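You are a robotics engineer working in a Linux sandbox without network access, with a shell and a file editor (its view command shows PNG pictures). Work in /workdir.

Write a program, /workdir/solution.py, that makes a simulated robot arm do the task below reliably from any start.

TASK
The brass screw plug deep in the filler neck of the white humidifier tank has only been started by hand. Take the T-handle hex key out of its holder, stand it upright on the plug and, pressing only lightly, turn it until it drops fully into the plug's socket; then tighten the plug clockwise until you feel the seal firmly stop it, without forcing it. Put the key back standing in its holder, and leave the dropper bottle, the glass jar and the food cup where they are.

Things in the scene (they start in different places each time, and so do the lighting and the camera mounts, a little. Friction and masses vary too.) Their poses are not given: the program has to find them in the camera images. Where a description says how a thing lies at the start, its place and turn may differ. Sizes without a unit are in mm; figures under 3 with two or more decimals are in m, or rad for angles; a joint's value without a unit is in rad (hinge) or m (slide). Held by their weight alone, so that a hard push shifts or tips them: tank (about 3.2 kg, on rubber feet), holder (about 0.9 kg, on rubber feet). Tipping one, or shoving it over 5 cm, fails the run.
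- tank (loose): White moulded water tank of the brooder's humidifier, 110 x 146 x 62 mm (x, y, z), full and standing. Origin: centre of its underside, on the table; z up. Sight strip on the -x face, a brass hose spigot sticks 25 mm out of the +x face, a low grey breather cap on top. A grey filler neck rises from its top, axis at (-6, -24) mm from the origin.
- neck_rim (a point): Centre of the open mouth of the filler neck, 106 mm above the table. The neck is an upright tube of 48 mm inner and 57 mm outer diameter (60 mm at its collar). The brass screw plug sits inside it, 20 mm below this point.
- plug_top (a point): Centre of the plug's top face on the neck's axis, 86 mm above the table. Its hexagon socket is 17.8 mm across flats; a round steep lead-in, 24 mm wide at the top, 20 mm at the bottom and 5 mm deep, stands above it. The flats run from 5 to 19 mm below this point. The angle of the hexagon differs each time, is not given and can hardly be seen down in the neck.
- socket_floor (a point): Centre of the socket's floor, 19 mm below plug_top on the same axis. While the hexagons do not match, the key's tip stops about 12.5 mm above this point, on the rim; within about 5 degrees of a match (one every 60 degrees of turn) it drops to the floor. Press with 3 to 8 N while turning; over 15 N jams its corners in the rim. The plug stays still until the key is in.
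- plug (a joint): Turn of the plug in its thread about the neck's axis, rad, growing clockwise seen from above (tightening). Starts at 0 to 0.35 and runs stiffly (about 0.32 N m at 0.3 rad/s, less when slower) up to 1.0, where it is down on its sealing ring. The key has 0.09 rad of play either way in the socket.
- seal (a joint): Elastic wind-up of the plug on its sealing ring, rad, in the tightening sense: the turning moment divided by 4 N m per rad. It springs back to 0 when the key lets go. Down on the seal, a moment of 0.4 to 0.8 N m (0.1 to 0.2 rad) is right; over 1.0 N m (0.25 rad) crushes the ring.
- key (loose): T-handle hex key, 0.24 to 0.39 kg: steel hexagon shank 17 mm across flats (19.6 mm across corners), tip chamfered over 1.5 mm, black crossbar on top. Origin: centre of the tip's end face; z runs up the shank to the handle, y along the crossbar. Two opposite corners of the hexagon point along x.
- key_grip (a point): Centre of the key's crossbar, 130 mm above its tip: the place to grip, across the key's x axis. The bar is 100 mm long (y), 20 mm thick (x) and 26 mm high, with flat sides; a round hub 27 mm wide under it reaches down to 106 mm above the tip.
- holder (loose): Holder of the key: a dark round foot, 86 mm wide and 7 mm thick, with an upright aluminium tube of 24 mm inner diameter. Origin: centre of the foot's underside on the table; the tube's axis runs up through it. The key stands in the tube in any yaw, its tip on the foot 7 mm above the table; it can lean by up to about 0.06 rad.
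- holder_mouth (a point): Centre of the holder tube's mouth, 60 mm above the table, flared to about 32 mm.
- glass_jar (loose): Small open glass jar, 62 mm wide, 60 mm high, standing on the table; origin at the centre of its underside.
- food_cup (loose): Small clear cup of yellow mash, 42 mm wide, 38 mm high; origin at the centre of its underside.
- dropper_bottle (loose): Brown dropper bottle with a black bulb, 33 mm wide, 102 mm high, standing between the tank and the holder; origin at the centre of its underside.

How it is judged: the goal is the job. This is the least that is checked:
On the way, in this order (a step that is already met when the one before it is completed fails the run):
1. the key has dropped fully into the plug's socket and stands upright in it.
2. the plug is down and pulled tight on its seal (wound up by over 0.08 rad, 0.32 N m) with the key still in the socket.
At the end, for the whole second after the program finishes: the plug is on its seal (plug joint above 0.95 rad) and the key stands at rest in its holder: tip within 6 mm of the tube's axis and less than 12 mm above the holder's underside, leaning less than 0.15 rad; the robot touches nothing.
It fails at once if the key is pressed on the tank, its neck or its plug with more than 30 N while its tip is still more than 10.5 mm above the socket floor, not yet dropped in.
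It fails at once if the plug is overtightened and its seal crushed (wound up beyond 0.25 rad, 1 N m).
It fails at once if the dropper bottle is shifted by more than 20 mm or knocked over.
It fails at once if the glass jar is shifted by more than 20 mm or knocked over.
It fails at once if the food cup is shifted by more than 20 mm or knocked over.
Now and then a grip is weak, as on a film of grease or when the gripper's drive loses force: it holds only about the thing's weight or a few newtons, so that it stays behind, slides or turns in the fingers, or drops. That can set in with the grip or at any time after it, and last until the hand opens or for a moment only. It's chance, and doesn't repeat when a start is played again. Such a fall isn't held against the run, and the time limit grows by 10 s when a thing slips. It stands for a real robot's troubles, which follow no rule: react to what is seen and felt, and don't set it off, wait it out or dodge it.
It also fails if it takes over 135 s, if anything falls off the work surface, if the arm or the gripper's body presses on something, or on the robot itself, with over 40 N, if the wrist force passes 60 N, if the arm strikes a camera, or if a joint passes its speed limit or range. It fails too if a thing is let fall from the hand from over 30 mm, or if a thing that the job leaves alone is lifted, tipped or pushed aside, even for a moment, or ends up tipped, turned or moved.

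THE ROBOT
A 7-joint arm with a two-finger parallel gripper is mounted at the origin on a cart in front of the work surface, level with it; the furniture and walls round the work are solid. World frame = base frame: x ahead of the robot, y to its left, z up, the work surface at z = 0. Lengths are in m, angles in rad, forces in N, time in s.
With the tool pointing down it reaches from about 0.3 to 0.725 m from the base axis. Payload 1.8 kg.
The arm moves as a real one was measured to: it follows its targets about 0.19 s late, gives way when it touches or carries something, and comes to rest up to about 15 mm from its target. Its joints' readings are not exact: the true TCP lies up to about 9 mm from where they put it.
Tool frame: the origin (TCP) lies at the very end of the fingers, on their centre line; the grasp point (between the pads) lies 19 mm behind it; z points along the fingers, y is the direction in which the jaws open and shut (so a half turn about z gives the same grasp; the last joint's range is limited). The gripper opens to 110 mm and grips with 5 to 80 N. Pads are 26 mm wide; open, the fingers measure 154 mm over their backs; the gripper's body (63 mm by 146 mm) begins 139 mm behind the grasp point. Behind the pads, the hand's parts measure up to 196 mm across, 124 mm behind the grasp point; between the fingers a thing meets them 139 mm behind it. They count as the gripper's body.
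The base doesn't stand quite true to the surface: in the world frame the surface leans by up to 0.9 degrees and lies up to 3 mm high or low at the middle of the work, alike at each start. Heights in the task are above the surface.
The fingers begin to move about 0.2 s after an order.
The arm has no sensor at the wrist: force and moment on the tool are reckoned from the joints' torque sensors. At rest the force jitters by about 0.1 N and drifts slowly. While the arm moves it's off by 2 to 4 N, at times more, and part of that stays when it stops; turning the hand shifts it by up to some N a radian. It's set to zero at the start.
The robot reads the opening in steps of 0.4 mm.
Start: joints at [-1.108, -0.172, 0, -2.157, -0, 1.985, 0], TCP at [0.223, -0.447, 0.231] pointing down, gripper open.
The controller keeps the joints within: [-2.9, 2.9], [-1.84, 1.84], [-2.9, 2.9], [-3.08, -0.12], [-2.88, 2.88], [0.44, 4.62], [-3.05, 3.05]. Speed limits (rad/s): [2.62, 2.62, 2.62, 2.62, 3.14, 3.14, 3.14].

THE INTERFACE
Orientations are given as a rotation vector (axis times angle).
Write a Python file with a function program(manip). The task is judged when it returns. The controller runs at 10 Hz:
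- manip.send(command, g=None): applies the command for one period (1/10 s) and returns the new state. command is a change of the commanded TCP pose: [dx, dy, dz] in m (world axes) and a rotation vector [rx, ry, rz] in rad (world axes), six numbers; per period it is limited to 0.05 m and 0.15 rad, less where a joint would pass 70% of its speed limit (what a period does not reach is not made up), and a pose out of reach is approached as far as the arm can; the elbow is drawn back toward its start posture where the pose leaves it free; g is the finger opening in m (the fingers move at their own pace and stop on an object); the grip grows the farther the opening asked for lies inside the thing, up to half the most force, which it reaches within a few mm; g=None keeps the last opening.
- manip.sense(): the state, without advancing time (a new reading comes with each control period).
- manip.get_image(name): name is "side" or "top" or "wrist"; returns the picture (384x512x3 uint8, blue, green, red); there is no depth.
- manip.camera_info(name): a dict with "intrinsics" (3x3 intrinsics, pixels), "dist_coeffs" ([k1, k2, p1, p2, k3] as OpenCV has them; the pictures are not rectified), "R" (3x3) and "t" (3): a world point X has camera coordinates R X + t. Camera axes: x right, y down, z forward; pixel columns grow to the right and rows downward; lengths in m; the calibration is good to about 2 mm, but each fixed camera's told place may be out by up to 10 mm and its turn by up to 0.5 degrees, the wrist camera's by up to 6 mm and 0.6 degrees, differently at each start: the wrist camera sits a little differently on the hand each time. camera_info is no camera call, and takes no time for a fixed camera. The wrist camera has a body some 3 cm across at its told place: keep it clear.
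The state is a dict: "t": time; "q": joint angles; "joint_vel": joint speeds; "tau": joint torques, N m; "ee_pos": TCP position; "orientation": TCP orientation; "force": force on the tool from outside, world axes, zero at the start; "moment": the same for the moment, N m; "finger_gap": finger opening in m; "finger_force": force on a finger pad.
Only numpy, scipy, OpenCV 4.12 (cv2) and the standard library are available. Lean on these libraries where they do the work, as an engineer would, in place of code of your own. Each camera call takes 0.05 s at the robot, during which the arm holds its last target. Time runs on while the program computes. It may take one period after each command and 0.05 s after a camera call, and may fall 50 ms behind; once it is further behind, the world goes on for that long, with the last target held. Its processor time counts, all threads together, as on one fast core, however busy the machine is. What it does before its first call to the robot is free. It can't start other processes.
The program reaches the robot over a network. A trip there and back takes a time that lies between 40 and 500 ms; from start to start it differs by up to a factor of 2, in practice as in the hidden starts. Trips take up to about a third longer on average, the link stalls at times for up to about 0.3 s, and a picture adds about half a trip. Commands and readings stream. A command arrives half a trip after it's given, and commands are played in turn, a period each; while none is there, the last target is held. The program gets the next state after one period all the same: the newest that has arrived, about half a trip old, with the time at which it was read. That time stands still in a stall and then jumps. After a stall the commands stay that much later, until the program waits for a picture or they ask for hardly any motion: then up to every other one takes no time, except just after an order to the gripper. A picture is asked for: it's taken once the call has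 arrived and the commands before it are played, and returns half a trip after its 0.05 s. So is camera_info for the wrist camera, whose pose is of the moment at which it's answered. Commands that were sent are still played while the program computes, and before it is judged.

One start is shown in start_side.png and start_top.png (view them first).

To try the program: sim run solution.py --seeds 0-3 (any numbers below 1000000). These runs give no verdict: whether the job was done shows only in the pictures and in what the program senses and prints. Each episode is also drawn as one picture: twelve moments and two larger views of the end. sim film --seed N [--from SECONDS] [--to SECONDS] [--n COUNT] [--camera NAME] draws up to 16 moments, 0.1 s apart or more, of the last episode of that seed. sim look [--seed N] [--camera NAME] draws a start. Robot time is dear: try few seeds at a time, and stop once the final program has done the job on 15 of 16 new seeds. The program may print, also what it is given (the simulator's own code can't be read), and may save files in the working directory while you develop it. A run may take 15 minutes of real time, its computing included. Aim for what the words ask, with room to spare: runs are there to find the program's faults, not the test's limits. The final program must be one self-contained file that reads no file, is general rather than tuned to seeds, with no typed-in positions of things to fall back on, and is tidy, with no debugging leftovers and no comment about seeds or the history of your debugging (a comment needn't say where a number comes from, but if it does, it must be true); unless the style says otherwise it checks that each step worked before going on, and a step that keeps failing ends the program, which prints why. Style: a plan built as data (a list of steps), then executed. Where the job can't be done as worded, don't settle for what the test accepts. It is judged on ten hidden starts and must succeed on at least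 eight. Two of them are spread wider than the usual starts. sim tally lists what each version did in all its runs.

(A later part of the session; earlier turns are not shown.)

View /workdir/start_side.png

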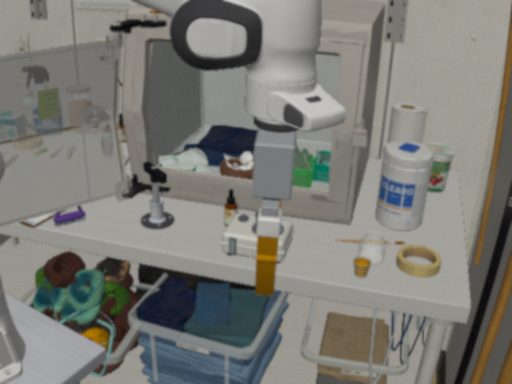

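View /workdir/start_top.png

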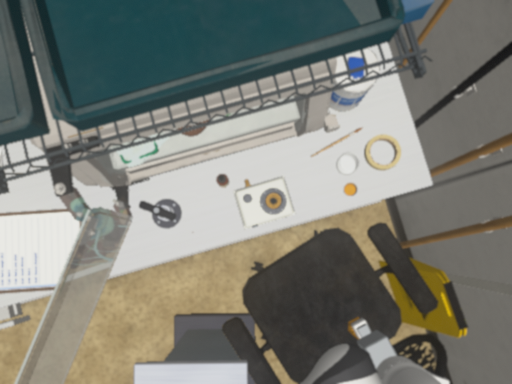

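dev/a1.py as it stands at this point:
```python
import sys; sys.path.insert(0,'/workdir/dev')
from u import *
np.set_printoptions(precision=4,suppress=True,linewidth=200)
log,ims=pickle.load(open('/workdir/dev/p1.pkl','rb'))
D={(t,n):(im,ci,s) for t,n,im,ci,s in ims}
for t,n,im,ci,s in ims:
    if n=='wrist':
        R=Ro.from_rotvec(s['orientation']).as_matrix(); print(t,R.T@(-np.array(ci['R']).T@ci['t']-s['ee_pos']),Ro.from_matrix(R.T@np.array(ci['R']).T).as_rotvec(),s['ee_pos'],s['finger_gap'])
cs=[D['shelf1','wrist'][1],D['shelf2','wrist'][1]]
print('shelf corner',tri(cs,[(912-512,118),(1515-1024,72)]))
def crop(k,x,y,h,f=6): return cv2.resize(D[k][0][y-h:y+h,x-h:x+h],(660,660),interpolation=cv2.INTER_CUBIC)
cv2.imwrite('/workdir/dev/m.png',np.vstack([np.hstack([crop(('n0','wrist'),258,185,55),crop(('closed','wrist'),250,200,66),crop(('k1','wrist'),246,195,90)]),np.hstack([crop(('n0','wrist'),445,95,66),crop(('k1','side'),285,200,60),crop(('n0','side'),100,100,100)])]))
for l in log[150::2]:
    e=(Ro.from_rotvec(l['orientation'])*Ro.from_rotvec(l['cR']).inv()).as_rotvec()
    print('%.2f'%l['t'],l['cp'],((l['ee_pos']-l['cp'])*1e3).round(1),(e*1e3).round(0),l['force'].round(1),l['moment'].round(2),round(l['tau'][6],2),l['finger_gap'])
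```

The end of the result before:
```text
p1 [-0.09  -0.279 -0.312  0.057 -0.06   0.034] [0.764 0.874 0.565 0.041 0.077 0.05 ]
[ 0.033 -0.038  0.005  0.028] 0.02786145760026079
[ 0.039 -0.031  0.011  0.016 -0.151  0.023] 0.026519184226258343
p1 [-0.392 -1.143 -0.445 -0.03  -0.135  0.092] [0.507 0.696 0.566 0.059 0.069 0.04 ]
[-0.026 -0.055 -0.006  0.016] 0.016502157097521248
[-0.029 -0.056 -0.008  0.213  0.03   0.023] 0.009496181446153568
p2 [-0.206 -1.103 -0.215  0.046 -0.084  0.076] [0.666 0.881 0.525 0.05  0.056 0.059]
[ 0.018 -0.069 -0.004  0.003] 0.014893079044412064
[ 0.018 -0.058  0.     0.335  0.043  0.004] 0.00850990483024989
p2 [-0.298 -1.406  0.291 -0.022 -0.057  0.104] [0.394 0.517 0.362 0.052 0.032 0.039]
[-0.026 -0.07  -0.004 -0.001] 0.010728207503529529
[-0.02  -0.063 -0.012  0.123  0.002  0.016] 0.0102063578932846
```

```bash
cd /workdir; cat > dev/vis.py <<'E'
import cv2
import numpy as np
from scipy.ndimage import map_coordinates
from scipy.optimize import least_squares
from scipy.spatial.transform import Rotation

UP = np.array([0.0, 0.0, 1.0])
PLUG_TOP, PLUG_RADIUS = 0.086, 0.0212
FLANGE_DROP, FLANGE_RADIUS = 0.021, 0.038
FOOT_TOP, FOOT_RADIUS = 0.007, 0.0423
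KEY_LENGTH, CAP_RADIUS = 0.143, 0.0075
PAD_HALF_WIDTH, FINGER_TAPER = 0.013, 0.55
GREY, BLUE, BRASS = np.full(3, 1 / 3), np.array([1.0, 0, 0]), np.array([-1.0, 0, 1])

class StepFailed(Exception): pass

class View:
    """A picture and the pose of the camera that took it."""

    def __init__(self, image, lens, rotation, position):
        self.image, self.lens = image.astype(np.float32), lens
        self.rotation, self.position = rotation, position

    def project(self, points):
        local = self.rotation.inv().apply(np.reshape(points, (-1, 3)) - self.position)
        pixels, _ = cv2.projectPoints(local, np.zeros(3), np.zeros(3), *self.lens)
        return pixels[:, 0]

    def plan(self, centre, half, pitch):
        """The picture laid flat on the level plane through centre, and each cell's place."""
        steps = np.arange(-round(half / pitch), round(half / pitch) + 1) * pitch
        x, y = np.meshgrid(steps, steps)
        cells = centre + np.dstack([x, y, 0 * x])
        pixels = self.project(cells).reshape(*x.shape, 2).astype(np.float32)
        return cv2.remap(self.image, pixels, None, cv2.INTER_LINEAR, borderMode=cv2.BORDER_REPLICATE), cells

    def sample(self, pixels, colour):
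        return map_coordinates(self.image @ colour, [pixels[..., 1], pixels[..., 0]], order=1, mode="nearest")

    def fit(self, outline, colours, spread, reaches=(4, 2.5, 2.5)):
        """Fit outline(x) -> (points, normals) to edges at which the colour rises along the normal."""
        spread = np.asarray(spread, float)
        x = np.zeros(len(spread))
        for reach in reaches:
            points, normals = outline(x)
            pixels = self.project(points)
            across = self.project(points + 1e-4 * normals) - pixels
            across /= np.linalg.norm(across, axis=1, keepdims=True)
            steps = np.arange(-reach, reach + 0.01, 0.25)
            line = (pixels[:, None] + steps[:, None] * across[:, None]).astype(np.float32)
            profile = (cv2.remap(self.image, line, None, cv2.INTER_CUBIC) * np.reshape(colours, (-1, 1, 3))).sum(2)
            rise = np.diff(profile, axis=1)
            weight = np.maximum(rise - 0.4 * rise.max(1, keepdims=True), 0) + 1e-9
            offset = weight @ (steps[1:] - 0.125) / weight.sum(1)
            seen = rise.max(1) > 1.5
            edge = pixels + offset[:, None] * across

            def misses(x):
                return ((self.project(outline(x)[0]) - edge) * across).sum(1)[seen]

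            x = least_squares(lambda x: np.r_[misses(x), 0.3 * x / spread], x, x_scale=spread,
                              loss="cauchy", f_scale=0.15 * reach, max_nfev=10).x
        return x, np.sum(np.abs(misses(x)) < 0.6) / len(seen)


def circle(radius, count=60):
    angle = np.linspace(0, 2 * np.pi, count, endpoint=False)
    normals = np.c_[np.cos(angle), np.sin(angle), np.zeros(count)]
    return radius * normals, normals


def ring_mean(plane, inner, outer, pitch):
    steps = np.arange(-int(outer / pitch), int(outer / pitch) + 1) * pitch
    radius = np.hypot(*np.meshgrid(steps, steps))
    ring = ((radius >= inner) & (radius <= outer)).astype(np.float32)
    return cv2.filter2D(plane, -1, ring / ring.sum())


def spot_plug(view, centre, half, pitch):
    flat, cells = view.plan(centre, half, pitch)
    flat = np.log(flat + 8)
    red, brass, grey = flat[..., 2], flat[..., 2] - flat[..., 0], flat.mean(2)
    score = np.minimum.reduce([
        ring_mean(brass, 0.012, 0.020, pitch) - ring_mean(brass, 0.027, 0.036, pitch),
        ring_mean(red, 0.013, 0.020, pitch) - ring_mean(red, 0, 0.007, pitch),
        ring_mean(grey, 0.040, 0.047, pitch) - ring_mean(grey, 0.025, 0.034, pitch) + 0.1])
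    return cells.reshape(-1, 3)[score.argmax()], score.max()
E
cat > dev/a5.py <<'E'
import sys; sys.path.insert(0,'/workdir/dev')
from vis import *
import pickle,time
np.set_printoptions(precision=4,suppress=True,linewidth=220)
def fingers(gap,k=FINGER_TAPER):
    P=[];N=[]
    for s in (-1,1):
        for x in np.linspace(-.008,.009,12): P.append([x,s*gap/2,0]);N.append([0,-s,0])
        for d in np.linspace(.005,.022,12): P.append([PAD_HALF_WIDTH,s*(gap/2+k*d),-d]);N.append([1,0,0])
    return np.array(P),np.array(N,float)
for f in ('p1','p2'):
  log,ims=pickle.load(open(f'/workdir/dev/{f}.pkl','rb'))
  for t,n,im,ci,s in ims:
    if n!='wrist' or t[0] in 'sd': continue
    R=Rotation.from_rotvec(s['orientation']); mp=np.array([0.0658,0.0039,-0.2206]); mR=Rotation.from_rotvec([-0.1594,-0.1589,1.5653]); lens=(np.array(ci['intrinsics']),np.array(ci['dist_coeffs']))
    dp=np.array([.0046,-.0017,0])
    v=View(im,lens,mR,mp+dp); g=round(s['finger_gap'],2)
    if g>.01:
        x,q=v.fit(lambda x:(fingers(g,FINGER_TAPER+x[3])[0]+x[:3],fingers(g)[1]),BLUE,[.005]*3+[.2]); print(f,t,'fing',g,x,q)
    v=View(im,lens,R*mR,s['ee_pos']+R.apply(mp+dp))
    if t[0] in 'nch':
        t0=time.process_time()
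        c,sc=spot_plug(v,np.array([.574,-.078,.086]),.07,.001); P,N=circle(PLUG_RADIUS)
        x,q=v.fit(lambda x:(P+c+x,N),-BRASS,[.005]*3); print('   plug',sc,c+x,q,time.process_time()-t0)
        c=c+x; c[2]=.086; P,N=circle(1)
        x,q=v.fit(lambda x:(P*(.038+x[1])+c+[0,0,x[0]-.021],N),GREY,[.005]*2); print('   flange',x,q)
    else:
        P,N=circle(FOOT_RADIUS); c=np.array([.6537,-.2905,.007])
        x,q=v.fit(lambda x:(P+c+x,N),GREY,[.005]*3); print('   foot',c+x,q)
        P,N=circle(CAP_RADIUS); c=np.array([.654,-.2885,.150])
        x,q=v.fit(lambda x:(P+c+x,N),-GREY,[.005]*3); print('   cap',c+x,q)
E
python3 dev/a5.py
```

```text
p1 n0 fing 0.11 [ 0.     -0.0005 -0.0007  0.0325] 0.7291666666666666
   plug 0.8491293 [ 0.5738 -0.0896  0.0862] 0.9666666666666667 0.03276767600000019
   flange [ 0.0011 -0.0005] 0.65
p1 n-0.8 fing 0.11 [ 0.0004 -0.0006 -0.0006  0.0921] 0.8333333333333334
   plug 0.8722448 [ 0.5734 -0.0896  0.0851] 0.9833333333333333 0.02992076900000007
   flange [-0.0042 -0.0004] 0.8166666666666667
p1 n-1.6 fing 0.11 [-0.0001 -0.0005 -0.0008 -0.0064] 0.75
   plug 0.8802496 [ 0.5737 -0.0895  0.0852] 1.0 0.02882251899999999
   flange [-0.0018 -0.0004] 0.8333333333333334
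p1 closed fing 0.02 [ 0.0003 -0.0005 -0.001   0.    ] 0.5
   plug 0.7417103 [ 0.5738 -0.0895  0.0856] 1.0 0.031676217000000007
   flange [-0.0041 -0.0004] 0.8666666666666667
p1 half fing 0.05 [ 0.0008 -0.0005  0.0004 -0.2322] 0.7083333333333334
   plug 0.8769032 [ 0.5738 -0.0895  0.0855] 1.0 0.03006111899999997
   flange [-0.0017 -0.0004] 0.8333333333333334
p1 k0 fing 0.05 [ 0.0009 -0.0005  0.0004 -0.0533] 0.8125
   foot [ 0.6535 -0.2912  0.0065] 0.8
   cap [ 0.6541 -0.2888  0.1502] 1.0
p1 k1 fing 0.05 [ 0.0008 -0.0005  0.0003 -0.0215] 0.75
   foot [ 0.6538 -0.2904  0.0066] 0.7666666666666667
   cap [ 0.6545 -0.2878  0.149 ] 1.0
p2 n0 fing 0.04 [ 0.0014 -0.0005  0.0001 -2.8277] 0.7291666666666666
   plug 0.8422843 [ 0.5736 -0.0892  0.0849] 1.0 0.026903679999999985
   flange [-0.0047 -0.0003] 0.85
p2 k0 fing 0.04 [ 0.0015 -0.0005 -0.0001 -3.5156] 0.6875
   foot [ 0.6535 -0.2907  0.0061] 0.8833333333333333
   cap [ 0.654  -0.2886  0.1505] 1.0
   foot [ 0.6535 -0.2905  0.006 ] 0.8833333333333333
   cap [ 0.6541 -0.2884  0.1499] 0.7166666666666667
   foot [ 0.6532 -0.2899  0.0056] 0.8666666666666667
   cap [ 0.6556 -0.2801  0.1256] 0.25
```

```bash
cd /workdir; python3 - <<'E'
s=open('dev/vis.py').read()
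s=s.replace("""            points, normals = outline(x)
            pixels = self.project(points)
            across = self.project(points + 1e-4 * normals) - pixels
""","""            points, tangents = outline(x)
            pixels = self.project(points)
            across = (self.project(points + 1e-4 * tangents) - pixels)[:, ::-1] * [-1, 1]
""").replace("""    normals = np.c_[np.cos(angle), np.sin(angle), np.zeros(count)]
    return radius * normals, normals""","""    spokes = np.c_[np.cos(angle), np.sin(angle), np.zeros(count)]
    return radius * spokes, np.cross(UP, spokes)""")
open('dev/vis.py','w').write(s)
s=open('dev/a5.py').read()
s=s.replace("N.append([0,-s,0])","N.append([-s,0,0])").replace("N.append([1,0,0])","N.append([0,-k,s])").replace("lambda x:(P*(.038","lambda x:(P*(.038")
open('dev/a5.py','w').write(s)
E
python3 dev/a5.py | grep fing; python3 -c "
import pickle,cv2,numpy as np
log,ims=pickle.load(open('dev/p1.pkl','rb'))
im=[i for t,n,i,c,s in ims if t=='k0' and n=='wrist'][0]
c=im[195:275,160:230]; cv2.imwrite('dev/m.png',np.hstack([cv2.resize(x,None,fx=10,fy=10,interpolation=0) for x in (c,cv2.cvtColor(c[...,0],cv2.COLOR_GRAY2BGR))]))"
```

View /workdir/dev/m.png

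```text
p1 n0 fing 0.11 [ 0.0007 -0.0005 -0.0009 -0.0686] 0.7083333333333334
p1 n-0.8 fing 0.11 [ 0.0005 -0.0006 -0.0005 -0.0294] 0.8958333333333334
p1 n-1.6 fing 0.11 [ 0.0006 -0.0005 -0.0008  0.0217] 0.75
p1 closed fing 0.02 [ 0.0007 -0.0005 -0.0013  0.0249] 1.0
p1 half fing 0.05 [ 0.0004 -0.0005  0.0001  0.0076] 0.9583333333333334
p1 k0 fing 0.05 [ 0.0004 -0.0005  0.0002  0.0062] 1.0
p1 k1 fing 0.05 [ 0.0004 -0.0005  0.0002  0.0057] 1.0
p2 n0 fing 0.04 [ 0.0004 -0.0006 -0.0001  0.0065] 1.0
p2 k0 fing 0.04 [ 0.0005 -0.0005 -0.0004  0.0111] 0.9791666666666666
```

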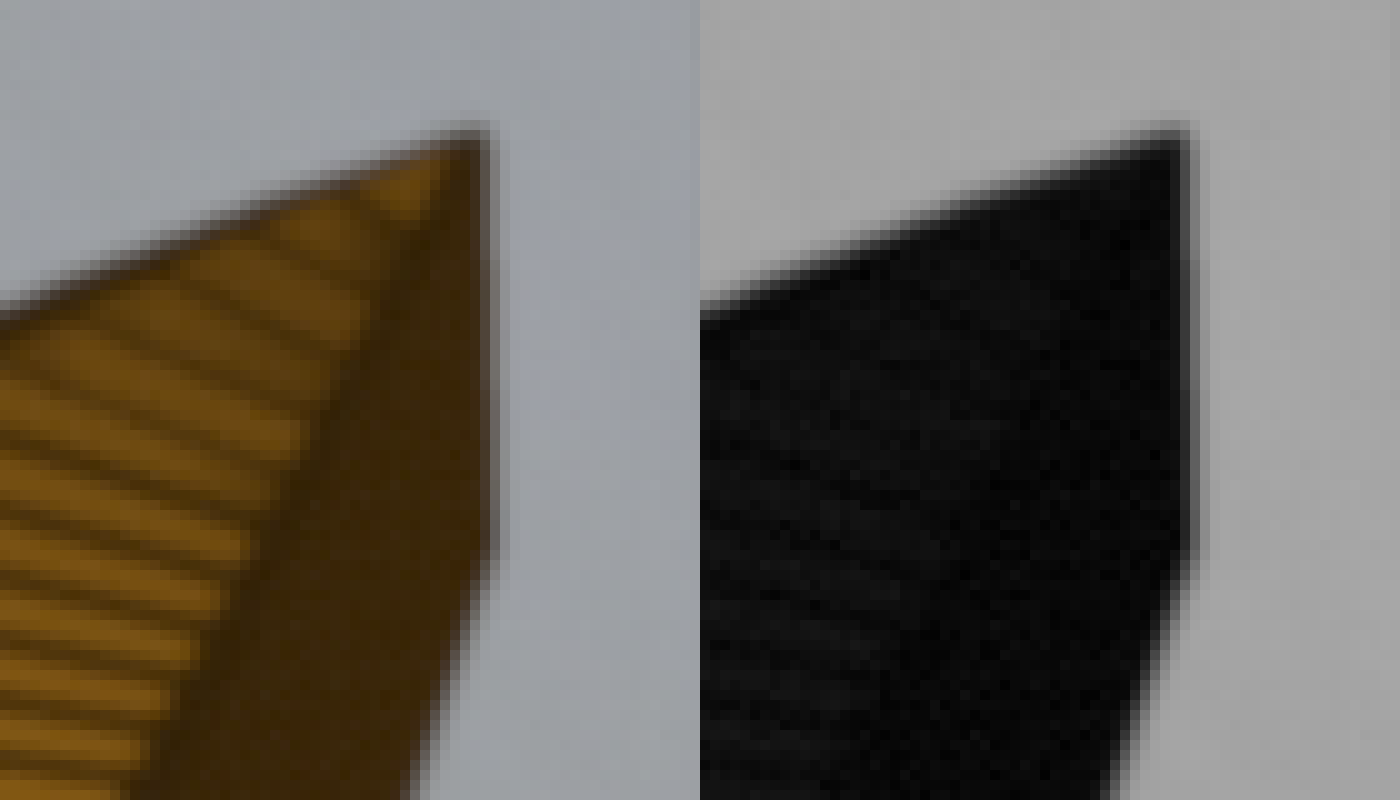

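```bash
cd /workdir; cat > solution.py <<'E'
"""Tighten the humidifier tank's screw plug with the T-handle hex key, then put the key back.

The overhead camera finds the plug and the key roughly; the wrist camera, calibrated on the
fingertips, measures them exactly. All motions are given for the key's frame: origin at its tip,
z up the shank, x along the crossbar toward the wrist camera. The job is the list PLAN at the end.
"""
from collections import Counter, deque, namedtuple

import cv2
import numpy as np
from scipy.optimize import least_squares
from scipy.spatial.transform import RigidTransform, Rotation

UP = np.array([0.0, 0.0, 1.0])
PERIOD = 0.1

# The things (m, rad). Radii are those of the outlines that show in the pictures.
PLUG_TOP, PLUG_RADIUS = 0.086, 0.0212
RIM_DEPTH, FLOOR_DEPTH = 0.0065, 0.019      # of the key's tip below the plug's top
FOOT_TOP, FOOT_RADIUS, MOUTH_HEIGHT = 0.007, 0.0423, 0.053
KEY_LENGTH, CAP_RADIUS, BAR_THICKNESS = 0.143, 0.0075, 0.020
HEX_PITCH, KEY_PLAY = np.pi / 3, 0.09

# The hand.
PAD_HALF_WIDTH, FINGER_TAPER = 0.013, 0.556
OPENING = 0.05
GRIP_HEIGHT = 0.1215                        # fingertips above the key's tip, clear of its hub
CARRY_HEIGHT = 0.124                        # key's tip above the table: over neck and bottle
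LOOK_RISE = 0.05

# The job.
PRESS_FORCE = 5.0                           # N
SEAL_MOMENT, SEAL_TOLERANCE = 0.6, 0.07     # N m
WIND_UP_STIFFNESS = 3.4                     # N m/rad, seal and wrist in series
SEARCH_LEAD = 0.25                          # the key is stood on the plug this far before a match
FULL_TURN = SEARCH_LEAD + 1.35              # the longest turn that the job can take
FREE_TURN = 0.6                             # the plug cannot reach its seal within this turn

# Fixed furniture as upright walls (start, end, top), the free side to the left of start -> end.
WALLS = (((0.59, 0.149), (0.15, 0.328), 0.435),     # the brooder's open door
         ((0.69, 0.160), (0.58, 0.150), 0.490),     # its hinges
         ((0.82, -0.370), (0.67, 0.180), 0.500))    # the brooder's front
# The hand as balls (x, y, z, radius) in the tool frame: body, camera and wrist.
HAND = np.array([(x, y, z, 0.0) for x in (-0.032, 0.032) for y in (-0.073, 0.073) for z in (-0.158, -0.24)]
                + [(0.066, 0.004, -0.22, 0.022), (0.045, 0.045, -0.27, 0.035), (0.0, 0.0, -0.29, 0.05)])
CLEARANCE = 0.012

GREY, BLUE, BRASS = np.full(3, 1 / 3), np.array([1.0, 0.0, 0.0]), np.array([-1.0, 0.0, 1.0])


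class StepFailed(Exception):
    """A step's check did not pass; resume names the step to go on from (default: the same)."""

    def __init__(self, reason, resume=None):
        super().__init__(reason)
        self.resume = resume


# ---------------------------------------------------------------- geometry

def pose(position=(0.0, 0.0, 0.0), rotvec=(0.0, 0.0, 0.0)):
    return RigidTransform.from_components(np.array(position, float), Rotation.from_rotvec(rotvec))


def upright(position, yaw):
    return pose(position, yaw * UP)


def yaw_of(frame):
    matrix = frame.as_matrix()
    return np.arctan2(matrix[1, 0], matrix[0, 0])


def wrap(angle, period=2 * np.pi):
    return (angle + period / 2) % period - period / 2


def offset(frame, base):
    """Shift and turn, both in world axes, that take base to frame."""
    return np.r_[frame.translation - base.translation, (frame.rotation * base.rotation.inv()).as_rotvec()]


def moved(base, by):
    return RigidTransform.from_components(base.translation + by[:3], Rotation.from_rotvec(by[3:]) * base.rotation)


def nominal_grip(tilt):
    """The key's frame in the tool frame, for a hand that leans by tilt toward the camera's side."""
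    fingertips = (-0.009 * np.sin(tilt), 0.0, GRIP_HEIGHT + 0.009 * np.tan(tilt))
    return (pose(fingertips, (0.0, tilt, 0.0)) * pose(rotvec=(np.pi, 0.0, 0.0))).inv()


def clearance(tip, yaws, tilt):
    """Least distance from hand and forearm to the furniture, for each yaw of the key at tip."""
    yaws = np.atleast_1d(yaws)
    turns = Rotation.from_rotvec(np.outer(yaws, UP)).as_matrix()
    balls = tip + np.einsum("yij,bj->ybi", turns, nominal_grip(tilt).inv().apply(HAND[:, :3]))
    wrist = tip + turns @ nominal_grip(tilt).inv().apply(-0.348 * UP)
    outward = wrist * [1, 1, 0] / np.linalg.norm(wrist[:, :2], axis=1, keepdims=True)
    forearm = wrist - 0.088 * outward + 0.082 * np.cross(UP, outward)
    balls, radii = np.concatenate([balls, forearm[:, None]], axis=1), np.r_[HAND[:, 3], 0.05]
    least = np.full(len(yaws), np.inf)
    for start, end, top in WALLS:
        along = np.subtract(end, start)
        length = np.linalg.norm(along)
        u, v = np.moveaxis((balls[..., :2] - start) @ np.array([along, (-along[1], along[0])]).T / length, -1, 0)
        beyond = np.hypot(u - np.clip(u, 0, length), np.maximum(balls[..., 2] - top, 0))
        distance = np.where(beyond > 0, np.hypot(beyond, np.maximum(v, 0)), v)
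        least = np.minimum(least, (distance - radii).min(1))
    # The last joint stands at about the arm's azimuth less the yaw.
    return np.where(np.abs(np.arctan2(tip[1], tip[0]) - yaws) < 2.85, least, -np.inf)


# ---------------------------------------------------------------- seeing

class View:
    """A picture and the pose of the camera that took it."""

    def __init__(self, image, lens, camera):
        self.image, self.lens, self.camera = image.astype(np.float32), lens, camera
        self.inward = camera.inv().as_matrix()[:3]

    def seen_from(self, frame):
        return View(self.image, self.lens, frame.inv() * self.camera)

    def project(self, points):
        local = np.reshape(points, (-1, 3)) @ self.inward[:, :3].T + self.inward[:, 3]
        pixels, _ = cv2.projectPoints(local, np.zeros(3), np.zeros(3), *self.lens)
        return pixels[:, 0]

    def flat(self, centre, half, pitch):
        """The picture laid on the level plane through centre, and the place of each cell."""
        steps = np.arange(-round(half / pitch), round(half / pitch) + 1) * pitch
        x, y = np.meshgrid(steps, steps)
        cells = centre + np.dstack([x, y, 0 * x])
        pixels = self.project(cells).reshape(*x.shape, 2).astype(np.float32)
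        return cv2.remap(self.image, pixels, None, cv2.INTER_LINEAR, borderMode=cv2.BORDER_REPLICATE), cells

    def fit(self, outline, colour, spread, reaches=(4, 2.5, 2.5)):
        """Fit outline(x) -> (points, tangents) to edges that have more of the colour on their right.

        spread is the expected size of x. Returns x and the share of the points that lie on an edge.
        """
        spread = np.array(spread)
        x = np.zeros(len(spread))
        for reach in reaches:
            points, tangents = outline(x)
            pixels = self.project(points)
            across = (self.project(points + 1e-4 * tangents) - pixels)[:, ::-1] * [-1, 1]
            across /= np.linalg.norm(across, axis=1, keepdims=True)
            steps = np.arange(-reach, reach + 0.01, 0.25)
            lines = (pixels[:, None] + steps[:, None] * across[:, None]).astype(np.float32)
            rise = np.diff(cv2.remap(self.image, lines, None, cv2.INTER_CUBIC) @ colour, axis=1)
            weight = np.maximum(rise - 0.4 * rise.max(1, keepdims=True), 0) + 1e-9
            edge = pixels + across * (weight @ (steps[1:] - 0.125) / weight.sum(1))[:, None]
            seen = rise.max(1) > 1.5

            def misses(x):
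                return ((self.project(outline(x)[0]) - edge) * across).sum(1)[seen]

            x = least_squares(lambda x: np.r_[misses(x), 0.3 * x / spread], x, x_scale=spread,
                              loss="cauchy", f_scale=0.15 * reach, max_nfev=10).x
        return x, np.sum(np.abs(misses(x)) < 0.6) / len(seen)

    def fit_circle(self, centre, radius, colour, height_spread=0.005):
        """Centre of a level circle with more of the colour outside it, and the share of it seen."""
        angle = np.linspace(0, 2 * np.pi, 60, endpoint=False)
        spokes = np.c_[np.cos(angle), np.sin(angle), 0 * angle]
        shift, share = self.fit(lambda x: (centre + x + radius * spokes, np.cross(UP, spokes)),
                                colour, (0.005, 0.005, height_spread))
        return centre + shift, share


def ring_mean(plane, inner, outer, pitch):
    steps = np.arange(-int(outer / pitch), int(outer / pitch) + 1) * pitch
    radius = np.hypot(*np.meshgrid(steps, steps))
    ring = ((radius >= inner) & (radius <= outer)).astype(np.float32)
    return cv2.filter2D(plane, -1, ring / ring.sum())


def best_cell(score, cells):
    return cells.reshape(-1, 3)[score.argmax()], score.max()


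def spot_plug(view, centre, half, pitch):
    """A brass ring with a dark middle, in a grey neck, on the white tank."""
    flat, cells = view.flat(centre, half, pitch)
    flat = np.log(flat + 8)
    red, brass, grey = flat[..., 2], flat[..., 2] - flat[..., 0], flat.mean(2)
    return best_cell(np.minimum.reduce([
        ring_mean(brass, 0.012, 0.020, pitch) - ring_mean(brass, 0.027, 0.036, pitch),
        ring_mean(red, 0.013, 0.020, pitch) - ring_mean(red, 0.0, 0.007, pitch),
        ring_mean(grey, 0.040, 0.047, pitch) - ring_mean(grey, 0.025, 0.034, pitch)]), cells)


def spot_foot(view, centre, half, pitch, avoid):
    """The holder's foot, away from the point avoid: darker than the table most of the way round."""
    flat, cells = view.flat(centre, half, pitch)
    grey = np.log(flat.mean(2) + 8)

    def at(radius, angle):
        shift = np.float32([[1, 0, -radius * np.cos(angle) / pitch], [0, 1, -radius * np.sin(angle) / pitch]])
        return cv2.warpAffine(grey, shift, grey.shape, borderMode=cv2.BORDER_REPLICATE)

    rises = [at(FOOT_RADIUS + 2 * pitch, a) - at(FOOT_RADIUS - 1.5 * pitch, a) for a in np.arange(16) * np.pi / 8]
    score = np.sort(np.clip(rises, -0.5, 0.6), axis=0)[2:12].mean(0)
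    score[np.linalg.norm((cells - avoid)[..., :2], axis=2) < 0.07] = -1
    return best_cell(score, cells)


def spot_bar(view, centre, yaws, pitch):
    """The key's black crossbar near centre: its middle, the best of the yaws, and its contrast."""
    flat, cells = view.flat(centre, 0.075, pitch)
    grey = np.log(flat.mean(2) + 8)
    n = round(0.06 / pitch)
    x, y = np.meshgrid(*[np.arange(-n, n + 1) * pitch] * 2)
    found = []
    for yaw in yaws:
        along, across = np.abs(x * np.cos(yaw) + y * np.sin(yaw)), np.abs(y * np.cos(yaw) - x * np.sin(yaw))
        bar = (along > 0.010) & (along < 0.049) & (across < 0.009)
        round_it = (along > 0.015) & (along < 0.057) & (across < 0.018) & ((along > 0.052) | (across > 0.012))
        mask = (round_it / round_it.sum() - bar / bar.sum()).astype(np.float32)
        middle, score = best_cell(cv2.matchTemplate(grey, mask, cv2.TM_CCORR), cells[n:-n, n:-n])
        found.append((middle, yaw, score))
    return max(found, key=lambda entry: entry[2])


def find_cap(view, centre, half, height_spread=0.005):
    """The bright cap in the middle of the crossbar's top: its centre and the share of it seen."""
    flat, cells = view.flat(centre, half + 0.012, 0.001)
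    grey = np.log(flat.mean(2) + 8)
    score = ring_mean(grey, 0.0, 0.006, 0.001) - ring_mean(grey, 0.0085, 0.0105, 0.001)
    guess, _ = best_cell(score[12:-12, 12:-12], cells[12:-12, 12:-12])
    return view.fit_circle(guess, CAP_RADIUS, -GREY, height_spread)


def socket_yaw(view, plug):
    """The likeliest yaw of the key for a match: the sixfold direction of the edges in the socket."""
    flat, cells = view.flat(plug - 0.012 * UP, 0.013, 0.0005)
    slope_y, slope_x = np.gradient(flat[..., 2])
    inside = np.linalg.norm((cells - plug)[..., :2], axis=2) < 0.011
    slope = (slope_x + 1j * slope_y)[inside]
    return np.angle(np.sum(np.abs(slope) ** 2 * np.exp(6j * np.angle(slope)))) / 6


def fingertip_shift(view):
    """How far the open fingertips show from their true place, for a view in the tool frame."""
    points, tangents = [], []
    for side in (-1, 1):
        for x, back in zip(np.linspace(-0.008, 0.009, 12), np.linspace(0.005, 0.022, 12)):
            points += [(x, side * OPENING / 2, 0.0), (PAD_HALF_WIDTH, side * (OPENING / 2 + FINGER_TAPER * back), -back)]
            tangents += [(-side, 0.0, 0.0), (0.0, -FINGER_TAPER, side)]
    points, tangents = np.array(points), np.array(tangents)
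    outward = np.cross(UP, tangents)
    outward *= 0.0015 / np.linalg.norm(outward, axis=1, keepdims=True)
    shifts = np.array([(x, y, 0.0) for x in np.arange(-10, 11) for y in np.arange(-10, 11)]) * 0.001

    def blue(places):
        pixels = view.project(places + shifts[:, None]).reshape(len(shifts), -1, 2).astype(np.float32)
        return np.log(cv2.remap(view.image, pixels, None, cv2.INTER_LINEAR)[..., 0] + 15)

    rough = shifts[(blue(points + outward) - blue(points - outward)).mean(1).argmax()]
    shift, share = view.fit(lambda x: (points + rough + x, tangents), BLUE, (0.005, 0.005, 0.005))
    return rough + shift, share


# ---------------------------------------------------------------- moving

class Arm:
    """Moves the key's frame, trimming out the soft arm's sag and joint friction."""

    LAG = 7                                     # periods until a command shows in the readings
    TRIM_GAIN = 0.3
    TRIM_LIMIT = np.array([0.025] * 3 + [0.08] * 3)
    PRESS_GAIN = 0.00018                        # m per N and period
    # A flicker of the target, in outward, sideways and up axes, that keeps the joints from sticking.
    DITHER = np.array([0.006, 0.006, 0.001, 0.011, -0.012, -0.014])
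    ALL, NONE = np.ones(6, bool), np.zeros(6, bool)
    GUIDED = np.array([1, 1, 0, 1, 1, 1], bool)  # all but the height
    TILT = np.array([0, 0, 0, 1, 1, 0], bool)

    def __init__(self, manip):
        self.manip, self.state = manip, manip.sense()
        self.grip = nominal_grip(0.0)
        self.sent, self.goal = self.tool, self.key
        self.trim, self.flicker = np.zeros(6), 1
        self.aims = deque([self.goal] * self.LAG, self.LAG)
        self.states = deque([self.state] * 5, 5)
        self.watch = None                       # a check run after every period
        self.rest_force = np.zeros(3)

    @property
    def tool(self):
        return pose(self.state["ee_pos"], self.state["orientation"])

    @property
    def key(self):
        return self.tool * self.grip

    @property
    def push(self):
        """The force with which the key presses down."""
        return self.recent("force", 2)[2] - self.rest_force[2]

    @property
    def fresh(self):
        return self.states[-1]["t"] > self.states[-2]["t"]

    def recent(self, name, count=5):
        return np.mean([state[name] for state in list(self.states)[-count:]], axis=0)

    def still(self, within=0.0004):
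        places = [state["ee_pos"] for state in list(self.states)[-3:]]
        return self.fresh and np.ptp(places, axis=0).max() < within

    def set_grip(self, grip):
        """Say where the key sits in the hand; the hand stays where it is."""
        change = self.grip.inv() * grip
        aim = moved(self.goal, self.trim) * change
        self.grip, self.goal = grip, self.goal * change
        self.trim = offset(aim, self.goal)
        self.aims = deque([old * change for old in self.aims], self.LAG)

    def tick(self, trim=NONE, dither=False, opening=None):
        """Send the goal for one period, correcting the chosen axes."""
        wanted = np.clip(offset(self.aims[0], self.key), -self.TRIM_LIMIT, self.TRIM_LIMIT)
        self.trim += self.TRIM_GAIN * self.fresh * trim * (wanted - self.trim)
        self.aims.append(moved(self.goal, self.trim))
        target = self.aims[-1] * self.grip.inv()
        if dither:
            self.flicker *= -1
            axes = Rotation.from_rotvec(np.arctan2(*target.translation[1::-1]) * UP)
            target = moved(target, self.flicker * axes.apply(self.DITHER.reshape(2, 3)).ravel())
        self.state = self.manip.send(offset(target, self.sent), opening)
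        self.sent = target
        self.states.append(self.state)
        if self.watch:
            self.watch()

    def wait(self, periods, **options):
        for _ in range(periods):
            self.tick(**options)

    def path(self, goal, speed=0.25, turn_speed=1.1):
        """Step the goal smoothly to a new one; yields once a period."""
        start, way = self.goal, offset(goal, self.goal)
        way[3:] = offset(goal, moved(start, np.zeros(6)))[3:]
        time = max(np.linalg.norm(way[:3]) / speed, np.linalg.norm(way[3:]) / turn_speed) * np.pi / 2
        for phase in np.linspace(0, np.pi, int(time / PERIOD) + 4)[1:]:
            self.goal = moved(start, way * (1 - np.cos(phase)) / 2)
            yield

    def move(self, goal, speed=0.25, turn_speed=1.1, **options):
        for _ in self.path(goal, speed, turn_speed):
            self.tick(**options)

    def come_to_rest(self):
        self.wait(self.LAG - 2)
        for _ in range(15):
            if self.still():
                return
            self.tick()

    def settle(self, within):
        """Close in on the goal; returns whether the key's tip got within that distance of it."""
        self.wait(3, dither=True)
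        for _ in range(45):
            self.tick(self.ALL, dither=True)
            error = offset(self.goal, self.key)
            if np.linalg.norm(error[:3]) < within and np.abs(error[3:]).max() < 0.012 and self.still(0.001):
                return True
        return np.linalg.norm(error[:3]) < 3 * within

    def turn(self, clockwise):
        self.goal = moved(self.goal, np.r_[0, 0, 0, -clockwise * UP])

    def press(self, force, trim, dither=False, gain=1.0):
        """One period of sinking or rising until the key presses down with this force."""
        rise = gain * self.PRESS_GAIN * (self.push - force) * self.fresh
        self.goal = moved(self.goal, np.r_[np.clip(rise, -0.003, 0.003) * UP, 0, 0, 0])
        self.tick(trim, dither)

    def zero_force(self):
        self.rest_force = self.recent("force")

    def set_fingers(self, opening):
        """Order an opening and return the gap at which the fingers stop."""
        self.wait(self.LAG + 2, opening=opening)
        for _ in range(10):
            if self.fresh and abs(self.recent("finger_gap", 3) - self.state["finger_gap"]) < 0.0003:
                break
            self.tick()
        return self.state["finger_gap"]


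# ---------------------------------------------------------------- the job

class Job:
    """What is known of the scene, and the steps that work on it."""

    def __init__(self, manip):
        self.manip, self.arm = manip, Arm(manip)
        self.lens, camera = self.camera("wrist")
        self.mount = self.arm.tool.inv() * camera
        self.plug = self.foot = None            # centres of the plug's top and of the foot's top
        self.bar_yaw = self.match_yaw = None    # the key's yaw in the holder, and in the socket
        self.tilt = self.yaw_range = None       # lean of the hand; yaws with room over the neck
        self.turned = 0.0                       # how far the plug has been turned, at most
        self.misses = 0
        self.landing = None
        self.cap = None

    def camera(self, name):
        info = self.manip.camera_info(name)
        lens = np.array(info["intrinsics"], float), np.array(info["dist_coeffs"], float)
        return lens, RigidTransform.from_components(info["t"], Rotation.from_matrix(info["R"])).inv()

    def look(self):
        image = self.manip.get_image("wrist")
        self.arm.state = self.manip.sense()
        return View(image, self.lens, self.arm.tool * self.mount)

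    def look_and_calibrate(self):
        view = self.look()
        shift, share = fingertip_shift(view.seen_from(self.arm.tool))
        print("fingers", shift, share)
        if share > 0.6:
            self.mount = pose(-shift) * self.mount
        return View(view.image, self.lens, self.arm.tool * self.mount)

    def choose_posture(self):
        """Lean the hand only as far as the furniture demands, at the holder and over the neck."""
        yaws = np.arange(-3.2, 1.6, 0.05)
        ends = self.bar_yaw + np.pi * np.arange(-2, 2)
        options = []
        for tilt in (0.0, 0.2, 0.35, 0.45):
            at_holder = np.minimum(clearance(self.foot, ends, tilt), clearance(self.foot + 0.06 * UP, ends, tilt))
            at_neck = clearance(self.plug - FLOOR_DEPTH * UP, yaws, tilt)
            span = round((HEX_PITCH + FULL_TURN / 2) / 0.05)
            sweeps = np.lib.stride_tricks.sliding_window_view(at_neck, span).min(1)
            room = min(sweeps.max(), CLEARANCE)
            first = sweeps.argmax()
            blocked = np.r_[-1, np.flatnonzero(at_neck < room), len(yaws)]
            free = yaws[blocked[blocked < first].max() + 1], yaws[blocked[blocked > first].min() - 1]
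            end = np.argmax(np.minimum(at_holder, CLEARANCE) - 0.001 * np.abs(ends + np.pi / 2))
            options.append((min(room, at_holder[end]) - 0.001 * tilt, tilt, ends[end], free))
        _, self.tilt, self.bar_yaw, self.yaw_range = max(options)
        print("posture", np.round([o[0] for o in options], 3), self.tilt, self.bar_yaw, self.yaw_range)

    def start_yaw(self):
        """Where to begin the turn: just before a match, with as much of the full turn free as can be."""
        low, high = self.yaw_range
        starts = self.match_yaw + SEARCH_LEAD + HEX_PITCH * np.arange(-8, 8)
        starts = starts[starts <= high]
        roomy = starts[starts - FULL_TURN >= low]
        return min(roomy, key=lambda yaw: abs(yaw - FULL_TURN / 2 - self.bar_yaw)) if len(roomy) else starts.max()

    def above(self, place, yaw):
        return upright((*place[:2], place[2] - (PLUG_TOP if place is self.plug else FOOT_TOP) + CARRY_HEIGHT), yaw)

    def depth(self):
        return self.plug[2] - self.arm.key.translation[2]

    def watch_grip(self):
        gap = self.arm.state["finger_gap"]
        if abs(gap - BAR_THICKNESS) > 0.004:
            self.arm.watch = None
            raise StepFailed(f"the key is no longer held (gap {gap * 1000:.1f} mm)", "abort")

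    def check_grip(self):
        view = self.look().seen_from(self.arm.key)
        cap, share = find_cap(view, KEY_LENGTH * UP, 0.012)
        print("cap in hand", np.round(1000 * (cap - KEY_LENGTH * UP), 1), share)

    # ---- steps

    def survey(self):
        lens, camera = self.camera("top")
        view = View(self.manip.get_image("top"), lens, camera)
        middle, half = np.array([0.55, -0.1, 0.0]), 0.38
        self.plug, plug_score = spot_plug(view, middle + PLUG_TOP * UP, half, 0.003)
        self.foot, foot_score = spot_foot(view, middle + FOOT_TOP * UP, half, 0.003, self.plug)
        _, self.bar_yaw, bar_score = spot_bar(view, self.foot + (KEY_LENGTH - 0.005) * UP,
                                              np.radians(np.arange(0, 180, 4)), 0.002)
        print("survey", self.plug, self.foot, self.bar_yaw, plug_score, foot_score, bar_score)
        if plug_score < 0.15 or foot_score < 0.25 or bar_score < 0.2:
            raise StepFailed("the overhead camera does not show the plug, the holder and the key")
        self.choose_posture()

    def inspect_plug(self):
        arm = self.arm
        arm.tick(opening=OPENING)
        arm.set_grip(nominal_grip(self.tilt))
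        low, high = self.yaw_range
        yaw = np.clip(self.bar_yaw + FULL_TURN / 2, low + 0.9, max(high - 0.9, low + 0.9))
        arm.move(upright(self.plug - 0.005 * UP, yaw), speed=0.35)
        arm.come_to_rest()
        view = self.look_and_calibrate()
        guess, _ = spot_plug(view, self.plug, 0.07, 0.001)
        plug, share = view.fit_circle(guess, PLUG_RADIUS, -BRASS)
        print("plug", plug, share)
        if share < 0.6 or abs(plug[2] - PLUG_TOP) > 0.02:
            raise StepFailed("the wrist camera does not show the plug clearly")
        self.plug, self.match_yaw = plug, socket_yaw(view, plug)
        print("match", self.match_yaw)

    def grip_key(self):
        arm = self.arm
        if arm.goal.translation[2] < self.foot[2] + LOOK_RISE:
            arm.move(upright((*arm.goal.translation[:2], self.foot[2] + LOOK_RISE), yaw_of(arm.goal)))
        arm.move(upright(self.foot + LOOK_RISE * UP, self.bar_yaw))
        arm.come_to_rest()
        view = self.look_and_calibrate()
        guess, _ = spot_foot(view, self.foot, 0.08, 0.0015, self.plug)
        foot, foot_share = view.fit_circle(guess, FOOT_RADIUS, GREY)
        middle, yaw, _ = spot_bar(view, foot + (KEY_LENGTH - 0.008) * UP,
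                                  self.bar_yaw + np.radians(np.arange(-12, 13, 1.5)), 0.001)
        cap, cap_share = find_cap(view, np.r_[middle[:2], foot[2] + KEY_LENGTH], 0.008, 0.0003)
        print("foot", foot, foot_share, "cap-foot", cap - foot, cap_share, yaw)
        if foot_share < 0.45 or cap_share < 0.6:
            raise StepFailed("the wrist camera does not show the key standing in its holder")
        self.foot, self.bar_yaw = foot, yaw
        below = cap - KEY_LENGTH * UP
        arm.move(upright(below + 0.028 * UP, yaw), speed=0.1)
        arm.move(upright(below, yaw), speed=0.06, dither=True)
        if not arm.settle(0.0015):
            raise StepFailed("the hand does not reach the key's crossbar")
        gap = arm.set_fingers(0.0)
        print("gap", gap, arm.state["finger_force"])
        if abs(gap - BAR_THICKNESS) > 0.002:
            arm.set_fingers(OPENING)
            raise StepFailed(f"the fingers closed to {gap * 1000:.1f} mm, not on the crossbar")
        view = self.look().seen_from(arm.key)
        cap, _ = find_cap(view, np.array([0, 0, foot[2] + KEY_LENGTH - arm.key.translation[2]]), 0.008, 0.0003)
        tip = arm.key.inv().apply((foot + below) / 2)
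        print("in hand: cap", cap, "tip", tip)
        lean = np.arctan2(cap[0] - tip[0], KEY_LENGTH)
        arm.set_grip(arm.grip * pose((tip[0], 0.0, tip[2]), (0.0, lean, 0.0)))
        arm.watch = self.watch_grip

    def lift_key(self):
        arm = self.arm
        arm.move(upright(self.foot + (MOUTH_HEIGHT + 0.01) * UP, self.bar_yaw), speed=0.07, trim=arm.GUIDED, dither=True)
        arm.move(self.above(self.foot, self.bar_yaw), speed=0.15)
        arm.wait(4, trim=~arm.GUIDED)
        self.check_grip()

    def stand_key_on_plug(self):
        arm, yaw = self.arm, self.start_yaw()
        arm.move(self.above(self.plug, yaw))
        arm.settle(0.004)
        self.check_grip()
        arm.move(upright(self.plug + 0.005 * UP, yaw), speed=0.05, trim=arm.GUIDED, dither=True)
        if not arm.settle(0.001):
            raise StepFailed("the key does not come to rest over the socket")
        arm.zero_force()
        for _ in range(80):
            free = self.depth() < 0.002 and arm.push < 2.0
            arm.press(PRESS_FORCE, arm.GUIDED if free else arm.TILT, dither=free)
            if arm.push > PRESS_FORCE - 1.2 and arm.still():
                break
        self.landing = self.depth()
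        print("landing", self.landing, offset(arm.key, upright(self.plug, yaw)))
        if self.landing < RIM_DEPTH / 2:
            raise StepFailed("the key's tip missed the socket's lead-in", "abort")

    def turn_key_into_socket(self):
        arm = self.arm
        rim = self.landing if self.landing < RIM_DEPTH + 0.003 else RIM_DEPTH
        start = yaw_of(arm.goal)
        while self.depth() < rim + 0.002:
            if wrap(start - yaw_of(arm.goal)) > HEX_PITCH + 0.4:
                raise StepFailed("the key did not drop in", "abort")
            arm.turn(0.14 * PERIOD * arm.fresh)
            arm.press(PRESS_FORCE, arm.TILT)
        print("drop at", wrap(yaw_of(arm.key) - self.match_yaw, HEX_PITCH), arm.state["t"])
        for period in range(60):
            if self.depth() > rim + 0.0105 and arm.push > PRESS_FORCE - 1.5 and arm.still():
                break
            arm.press(PRESS_FORCE + 1, arm.TILT)
        else:
            raise StepFailed("the key sticks before the socket's floor", "abort")
        print("floor", self.depth(), arm.state["t"], offset(arm.key, upright(self.plug, yaw_of(arm.key))))
        self.check_grip()

    def tighten_plug(self):
        arm = self.arm
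        rest = arm.recent("moment")[2]
        start = yaw_of(arm.goal)

        def moment(count):
            return arm.recent("moment", count)[2] - rest

        while True:
            turned = wrap(start - yaw_of(arm.goal))
            fast = turned < FREE_TURN - 0.1
            if moment(2) > (0.6 if turned < FREE_TURN + 0.05 else 0.44):
                break
            if turned > FULL_TURN:
                raise StepFailed("the seal does not stop the plug", "abort")
            arm.turn((0.25 if fast else 0.08) * PERIOD * arm.fresh)
            arm.press(PRESS_FORCE - 1, arm.TILT, gain=0.3)
        for _ in range(5):
            arm.wait(arm.LAG + 3)
            print("moment", moment(4), wrap(start - yaw_of(arm.key)), arm.state["t"])
            if moment(4) > SEAL_MOMENT - SEAL_TOLERANCE:
                break
            arm.turn((SEAL_MOMENT - moment(4)) / WIND_UP_STIFFNESS)
        held = moment(4)
        back = held / WIND_UP_STIFFNESS + KEY_PLAY
        arm.move(moved(arm.goal, np.r_[0, 0, 0, back * UP]), turn_speed=0.5)
        arm.wait(arm.LAG + 2)
        print("released", moment(4))

    def draw_key_out(self):
        arm = self.arm
        yaw = yaw_of(arm.goal)
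        here = arm.key.translation
        arm.move(upright((*here[:2], self.plug[2] + 0.01), yaw), speed=0.04, trim=arm.TILT, dither=True)
        arm.move(self.above(self.plug, yaw), speed=0.1)
        arm.wait(4, trim=~arm.GUIDED)
        self.check_grip()

    def stand_key_in_holder(self):
        arm = self.arm
        arm.move(self.above(self.foot, self.bar_yaw))
        arm.move(upright(self.foot + (MOUTH_HEIGHT + 0.012) * UP, self.bar_yaw), speed=0.1)
        arm.settle(0.002)
        self.check_grip()
        arm.zero_force()
        for _ in range(100):
            height = arm.key.translation[2] - self.foot[2]
            arm.press(4.0, arm.GUIDED if height > MOUTH_HEIGHT - 0.01 else arm.TILT, dither=height > 0.02,
                      gain=3.5 if height > 0.018 else 1.3)
            if arm.push > 2.5 and arm.still():
                break
        print("holder height", height, offset(arm.key, upright(self.foot, self.bar_yaw)))
        if height > 0.005:
            raise StepFailed("the key does not go down into the holder", "abort")

    def let_go(self):
        arm = self.arm
        arm.watch = None
        arm.set_fingers(OPENING)
        arm.move(upright(self.foot + LOOK_RISE * UP, self.bar_yaw), speed=0.1)
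        arm.come_to_rest()
        cap, share = find_cap(self.look(), self.foot + KEY_LENGTH * UP, 0.015)
        print("end", cap - self.foot, share)


Step = namedtuple("Step", "name action tries")

PLAN = [
    Step("survey", Job.survey, 3),
    Step("inspect the plug", Job.inspect_plug, 3),
    Step("grip the key", Job.grip_key, 3),
    Step("lift the key", Job.lift_key, 3),
    Step("stand the key on the plug", Job.stand_key_on_plug, 3),
    Step("turn the key into the socket", Job.turn_key_into_socket, 3),
    Step("tighten the plug", Job.tighten_plug, 3),
    Step("draw the key out", Job.draw_key_out, 3),
    Step("stand the key in the holder", Job.stand_key_in_holder, 3),
    Step("let go", Job.let_go, 3),
]


def program(manip):
    np.set_printoptions(precision=4, suppress=True, linewidth=200)
    job, failures, names = Job(manip), Counter(), [step.name for step in PLAN]
    index = 0
    while index < len(PLAN):
        step = PLAN[index]
        try:
            print(f"{job.arm.state['t']:.1f} {step.name}")
            step.action(job)
            index += 1
        except StepFailed as failure:
            failures[step.name] += 1
            print(f"{step.name}: {failure}")
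            if failures[step.name] >= step.tries or failure.resume == "abort":
                print("Giving up.")
                return
            index = names.index(failure.resume or step.name)
    print("Done.")
E
cat > dev/wrap.txt <<'E'

# ---- dev recorder
import pickle as _pk, os as _os, traceback as _tb, builtins as _bi
_prog = program
class _Rec:
    def __init__(s, m): s.m=m; s.log=[]; s.ims=[]; s.cams={}; s.job=None
    def send(s, c, g=None):
        st=s.m.send(c,g); a=s.job.arm if s.job else None
        s.log.append(dict(st,c=np.array(c),g=g,tag=s.tag,goal=a.goal.as_matrix(),grip=a.grip.as_matrix(),trim=a.trim.copy(),f0=a.rest_force.copy())); return st
    def sense(s): return s.m.sense()
    def get_image(s,n):
        im=s.m.get_image(n); s.ims.append((s.tag,n,im,dict(s.cams.get(n,{}),mount=s.job.mount.as_matrix(),grip=s.job.arm.grip.as_matrix()),s.m.sense())); return im
    def camera_info(s,n): s.cams[n]=s.m.camera_info(n); return s.cams[n]
def program(m):
    r=_Rec(m); r.tag=''
    for i,st in enumerate(PLAN):
        def act(job,st=st):
            r.job=job; r.tag=st.name; return st.action(job)
        PLAN[i]=st._replace(action=act)
    try: _prog(r)
    except Exception: print(_tb.format_exc())
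    finally:
        k='%d'%(abs(r.cams['top']['t'][0])*1e6)
        _pk.dump((r.log,r.ims,r.job.plug,r.job.foot),open('/workdir/dev/logs/%s.pkl'%k,'wb')); print('LOG',k)
E
mkdir -p dev/logs; cat > dev/run.sh <<'E'
#!/bin/bash
cd /workdir; cat solution.py dev/wrap.txt $2 > dev/rec.py; sim run dev/rec.py --seeds $1 | tee dev/last.txt
awk '/^seed [0-9]+: /{s=$2; sub(":","",s)} /LOG/{system("mv dev/logs/"$2".pkl dev/logs/s"s".pkl")}' dev/last.txt
E
chmod +x dev/run.sh
cat > dev/t1.py <<'E'
import sys,pickle,time; sys.path.insert(0,'/workdir')
from solution import *
np.set_printoptions(precision=4,suppress=True,linewidth=220)
log,ims=pickle.load(open('/workdir/dev/p1.pkl','rb'))
D={(t,n):(im,ci,s) for t,n,im,ci,s in ims}
class M:
    k='start'
    def sense(s): return D[s.k,'wrist'][2]
    def camera_info(s,n): return D[s.k,n][1]
    def get_image(s,n): return D[s.k,n][0]
m=M(); j=Job(m); t=time.process_time(); j.survey(); print(time.process_time()-t)
m.k='half'; t=time.process_time(); v=j.look_and_calibrate(); g,_=spot_plug(v,j.plug,.07,.001); p,sh=v.fit_circle(g,PLUG_RADIUS,-BRASS); print(p,sh,socket_yaw(v,p),time.process_time()-t)
for m.k in ('n0','n-0.8','n-1.6'): print(socket_yaw(j.look(),p))
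m.k='k0';  t=time.process_time(); v=j.look_and_calibrate(); g,_=spot_foot(v,j.foot,.08,.0015,p); f,sh=v.fit_circle(g,FOOT_RADIUS,GREY); print(g,f,sh)
b=spot_bar(v,f+.135*UP,j.bar_yaw+np.radians(np.arange(-12,13,1.5)),.001); print(b, find_cap(v,np.r_[b[0][:2],f[2]+.143],.008,.0003),time.process_time()-t)
for p,f,y in (((.55,.003),(.682,-.237),123),((.613,-.267),(.571,.078),108),((.556,.087),(.619,-.297),90),((.541,.123),(.595,-.192),51),((.61,-.219),(.613,.069),105),((.643,-.318),(.592,.096),59),((.598,.036),(.613,-.159),93),((.535,.075),(.637,-.264),108),((.523,.063),(.6,-.144),90)):
    j.plug=np.r_[p,.086]; j.foot=np.r_[f,.007]; j.bar_yaw=np.radians(y); j.choose_posture()
E
python3 dev/t1.py
```

```text
survey [ 0.577 -0.079  0.086] [ 0.661 -0.274  0.007] 1.1868238913561442 0.45938492 0.5986875 1.0328366
posture [0.012 0.012 0.012 0.012] 0.0 -1.954768762233649 (np.float64(-2.950000000000001), np.float64(1.5999999999999828))
0.36725169599999985
fingers [-0.0042  0.0011  0.    ] 0.9583333333333334
[ 0.5733 -0.0891  0.0856] 1.0 0.4818466 0.04931634099999993
0.4751152
0.47363237
0.4890571
fingers [-0.      0.      0.0001] 1.0
[ 0.6535 -0.292   0.007 ] [ 0.6531 -0.2907  0.0066] 0.8
(array([ 0.6541, -0.2887,  0.1416]), np.float64(-1.928588823453734), np.float32(1.2117002)) (array([ 0.6538, -0.2882,  0.1497]), np.float64(1.0)) 0.07246104200000003
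posture [0.012 0.012 0.012 0.012] 0.0 -0.9948376736367677 (np.float64(-2.8000000000000016), np.float64(1.5999999999999828))
posture [0.012 0.012 0.012 0.012] 0.2 -1.2566370614359172 (np.float64(-3.2), np.float64(1.5999999999999828))
posture [-0.009  0.012  0.012  0.012] 0.2 -1.5707963267948966 (np.float64(-2.650000000000002), np.float64(-0.8000000000000087))
posture [-0.043 -0.025 -0.007  0.005] 0.45 -2.251474735072685 (np.float64(-2.6000000000000023), np.float64(-0.8000000000000087))
posture [0.005 0.011 0.011 0.011] 0.2 -1.308996938995747 (np.float64(-3.1500000000000004), np.float64(1.5999999999999828))
posture [-0.002  0.012  0.012  0.012] 0.2 -2.111848394913139 (np.float64(-3.2), np.float64(1.5999999999999828))
posture [ 0.012  0.012  0.001 -0.006] 0.0 -1.5184364492350666 (np.float64(-2.7500000000000018), np.float64(0.699999999999986))
posture [0.008 0.012 0.012 0.012] 0.2 -1.2566370614359172 (np.float64(-2.700000000000002), np.float64(-0.150000000000011))
posture [0.012 0.012 0.012 0.012] 0.0 -1.5707963267948966 (np.float64(-2.700000000000002), np.float64(1.4499999999999833))
```

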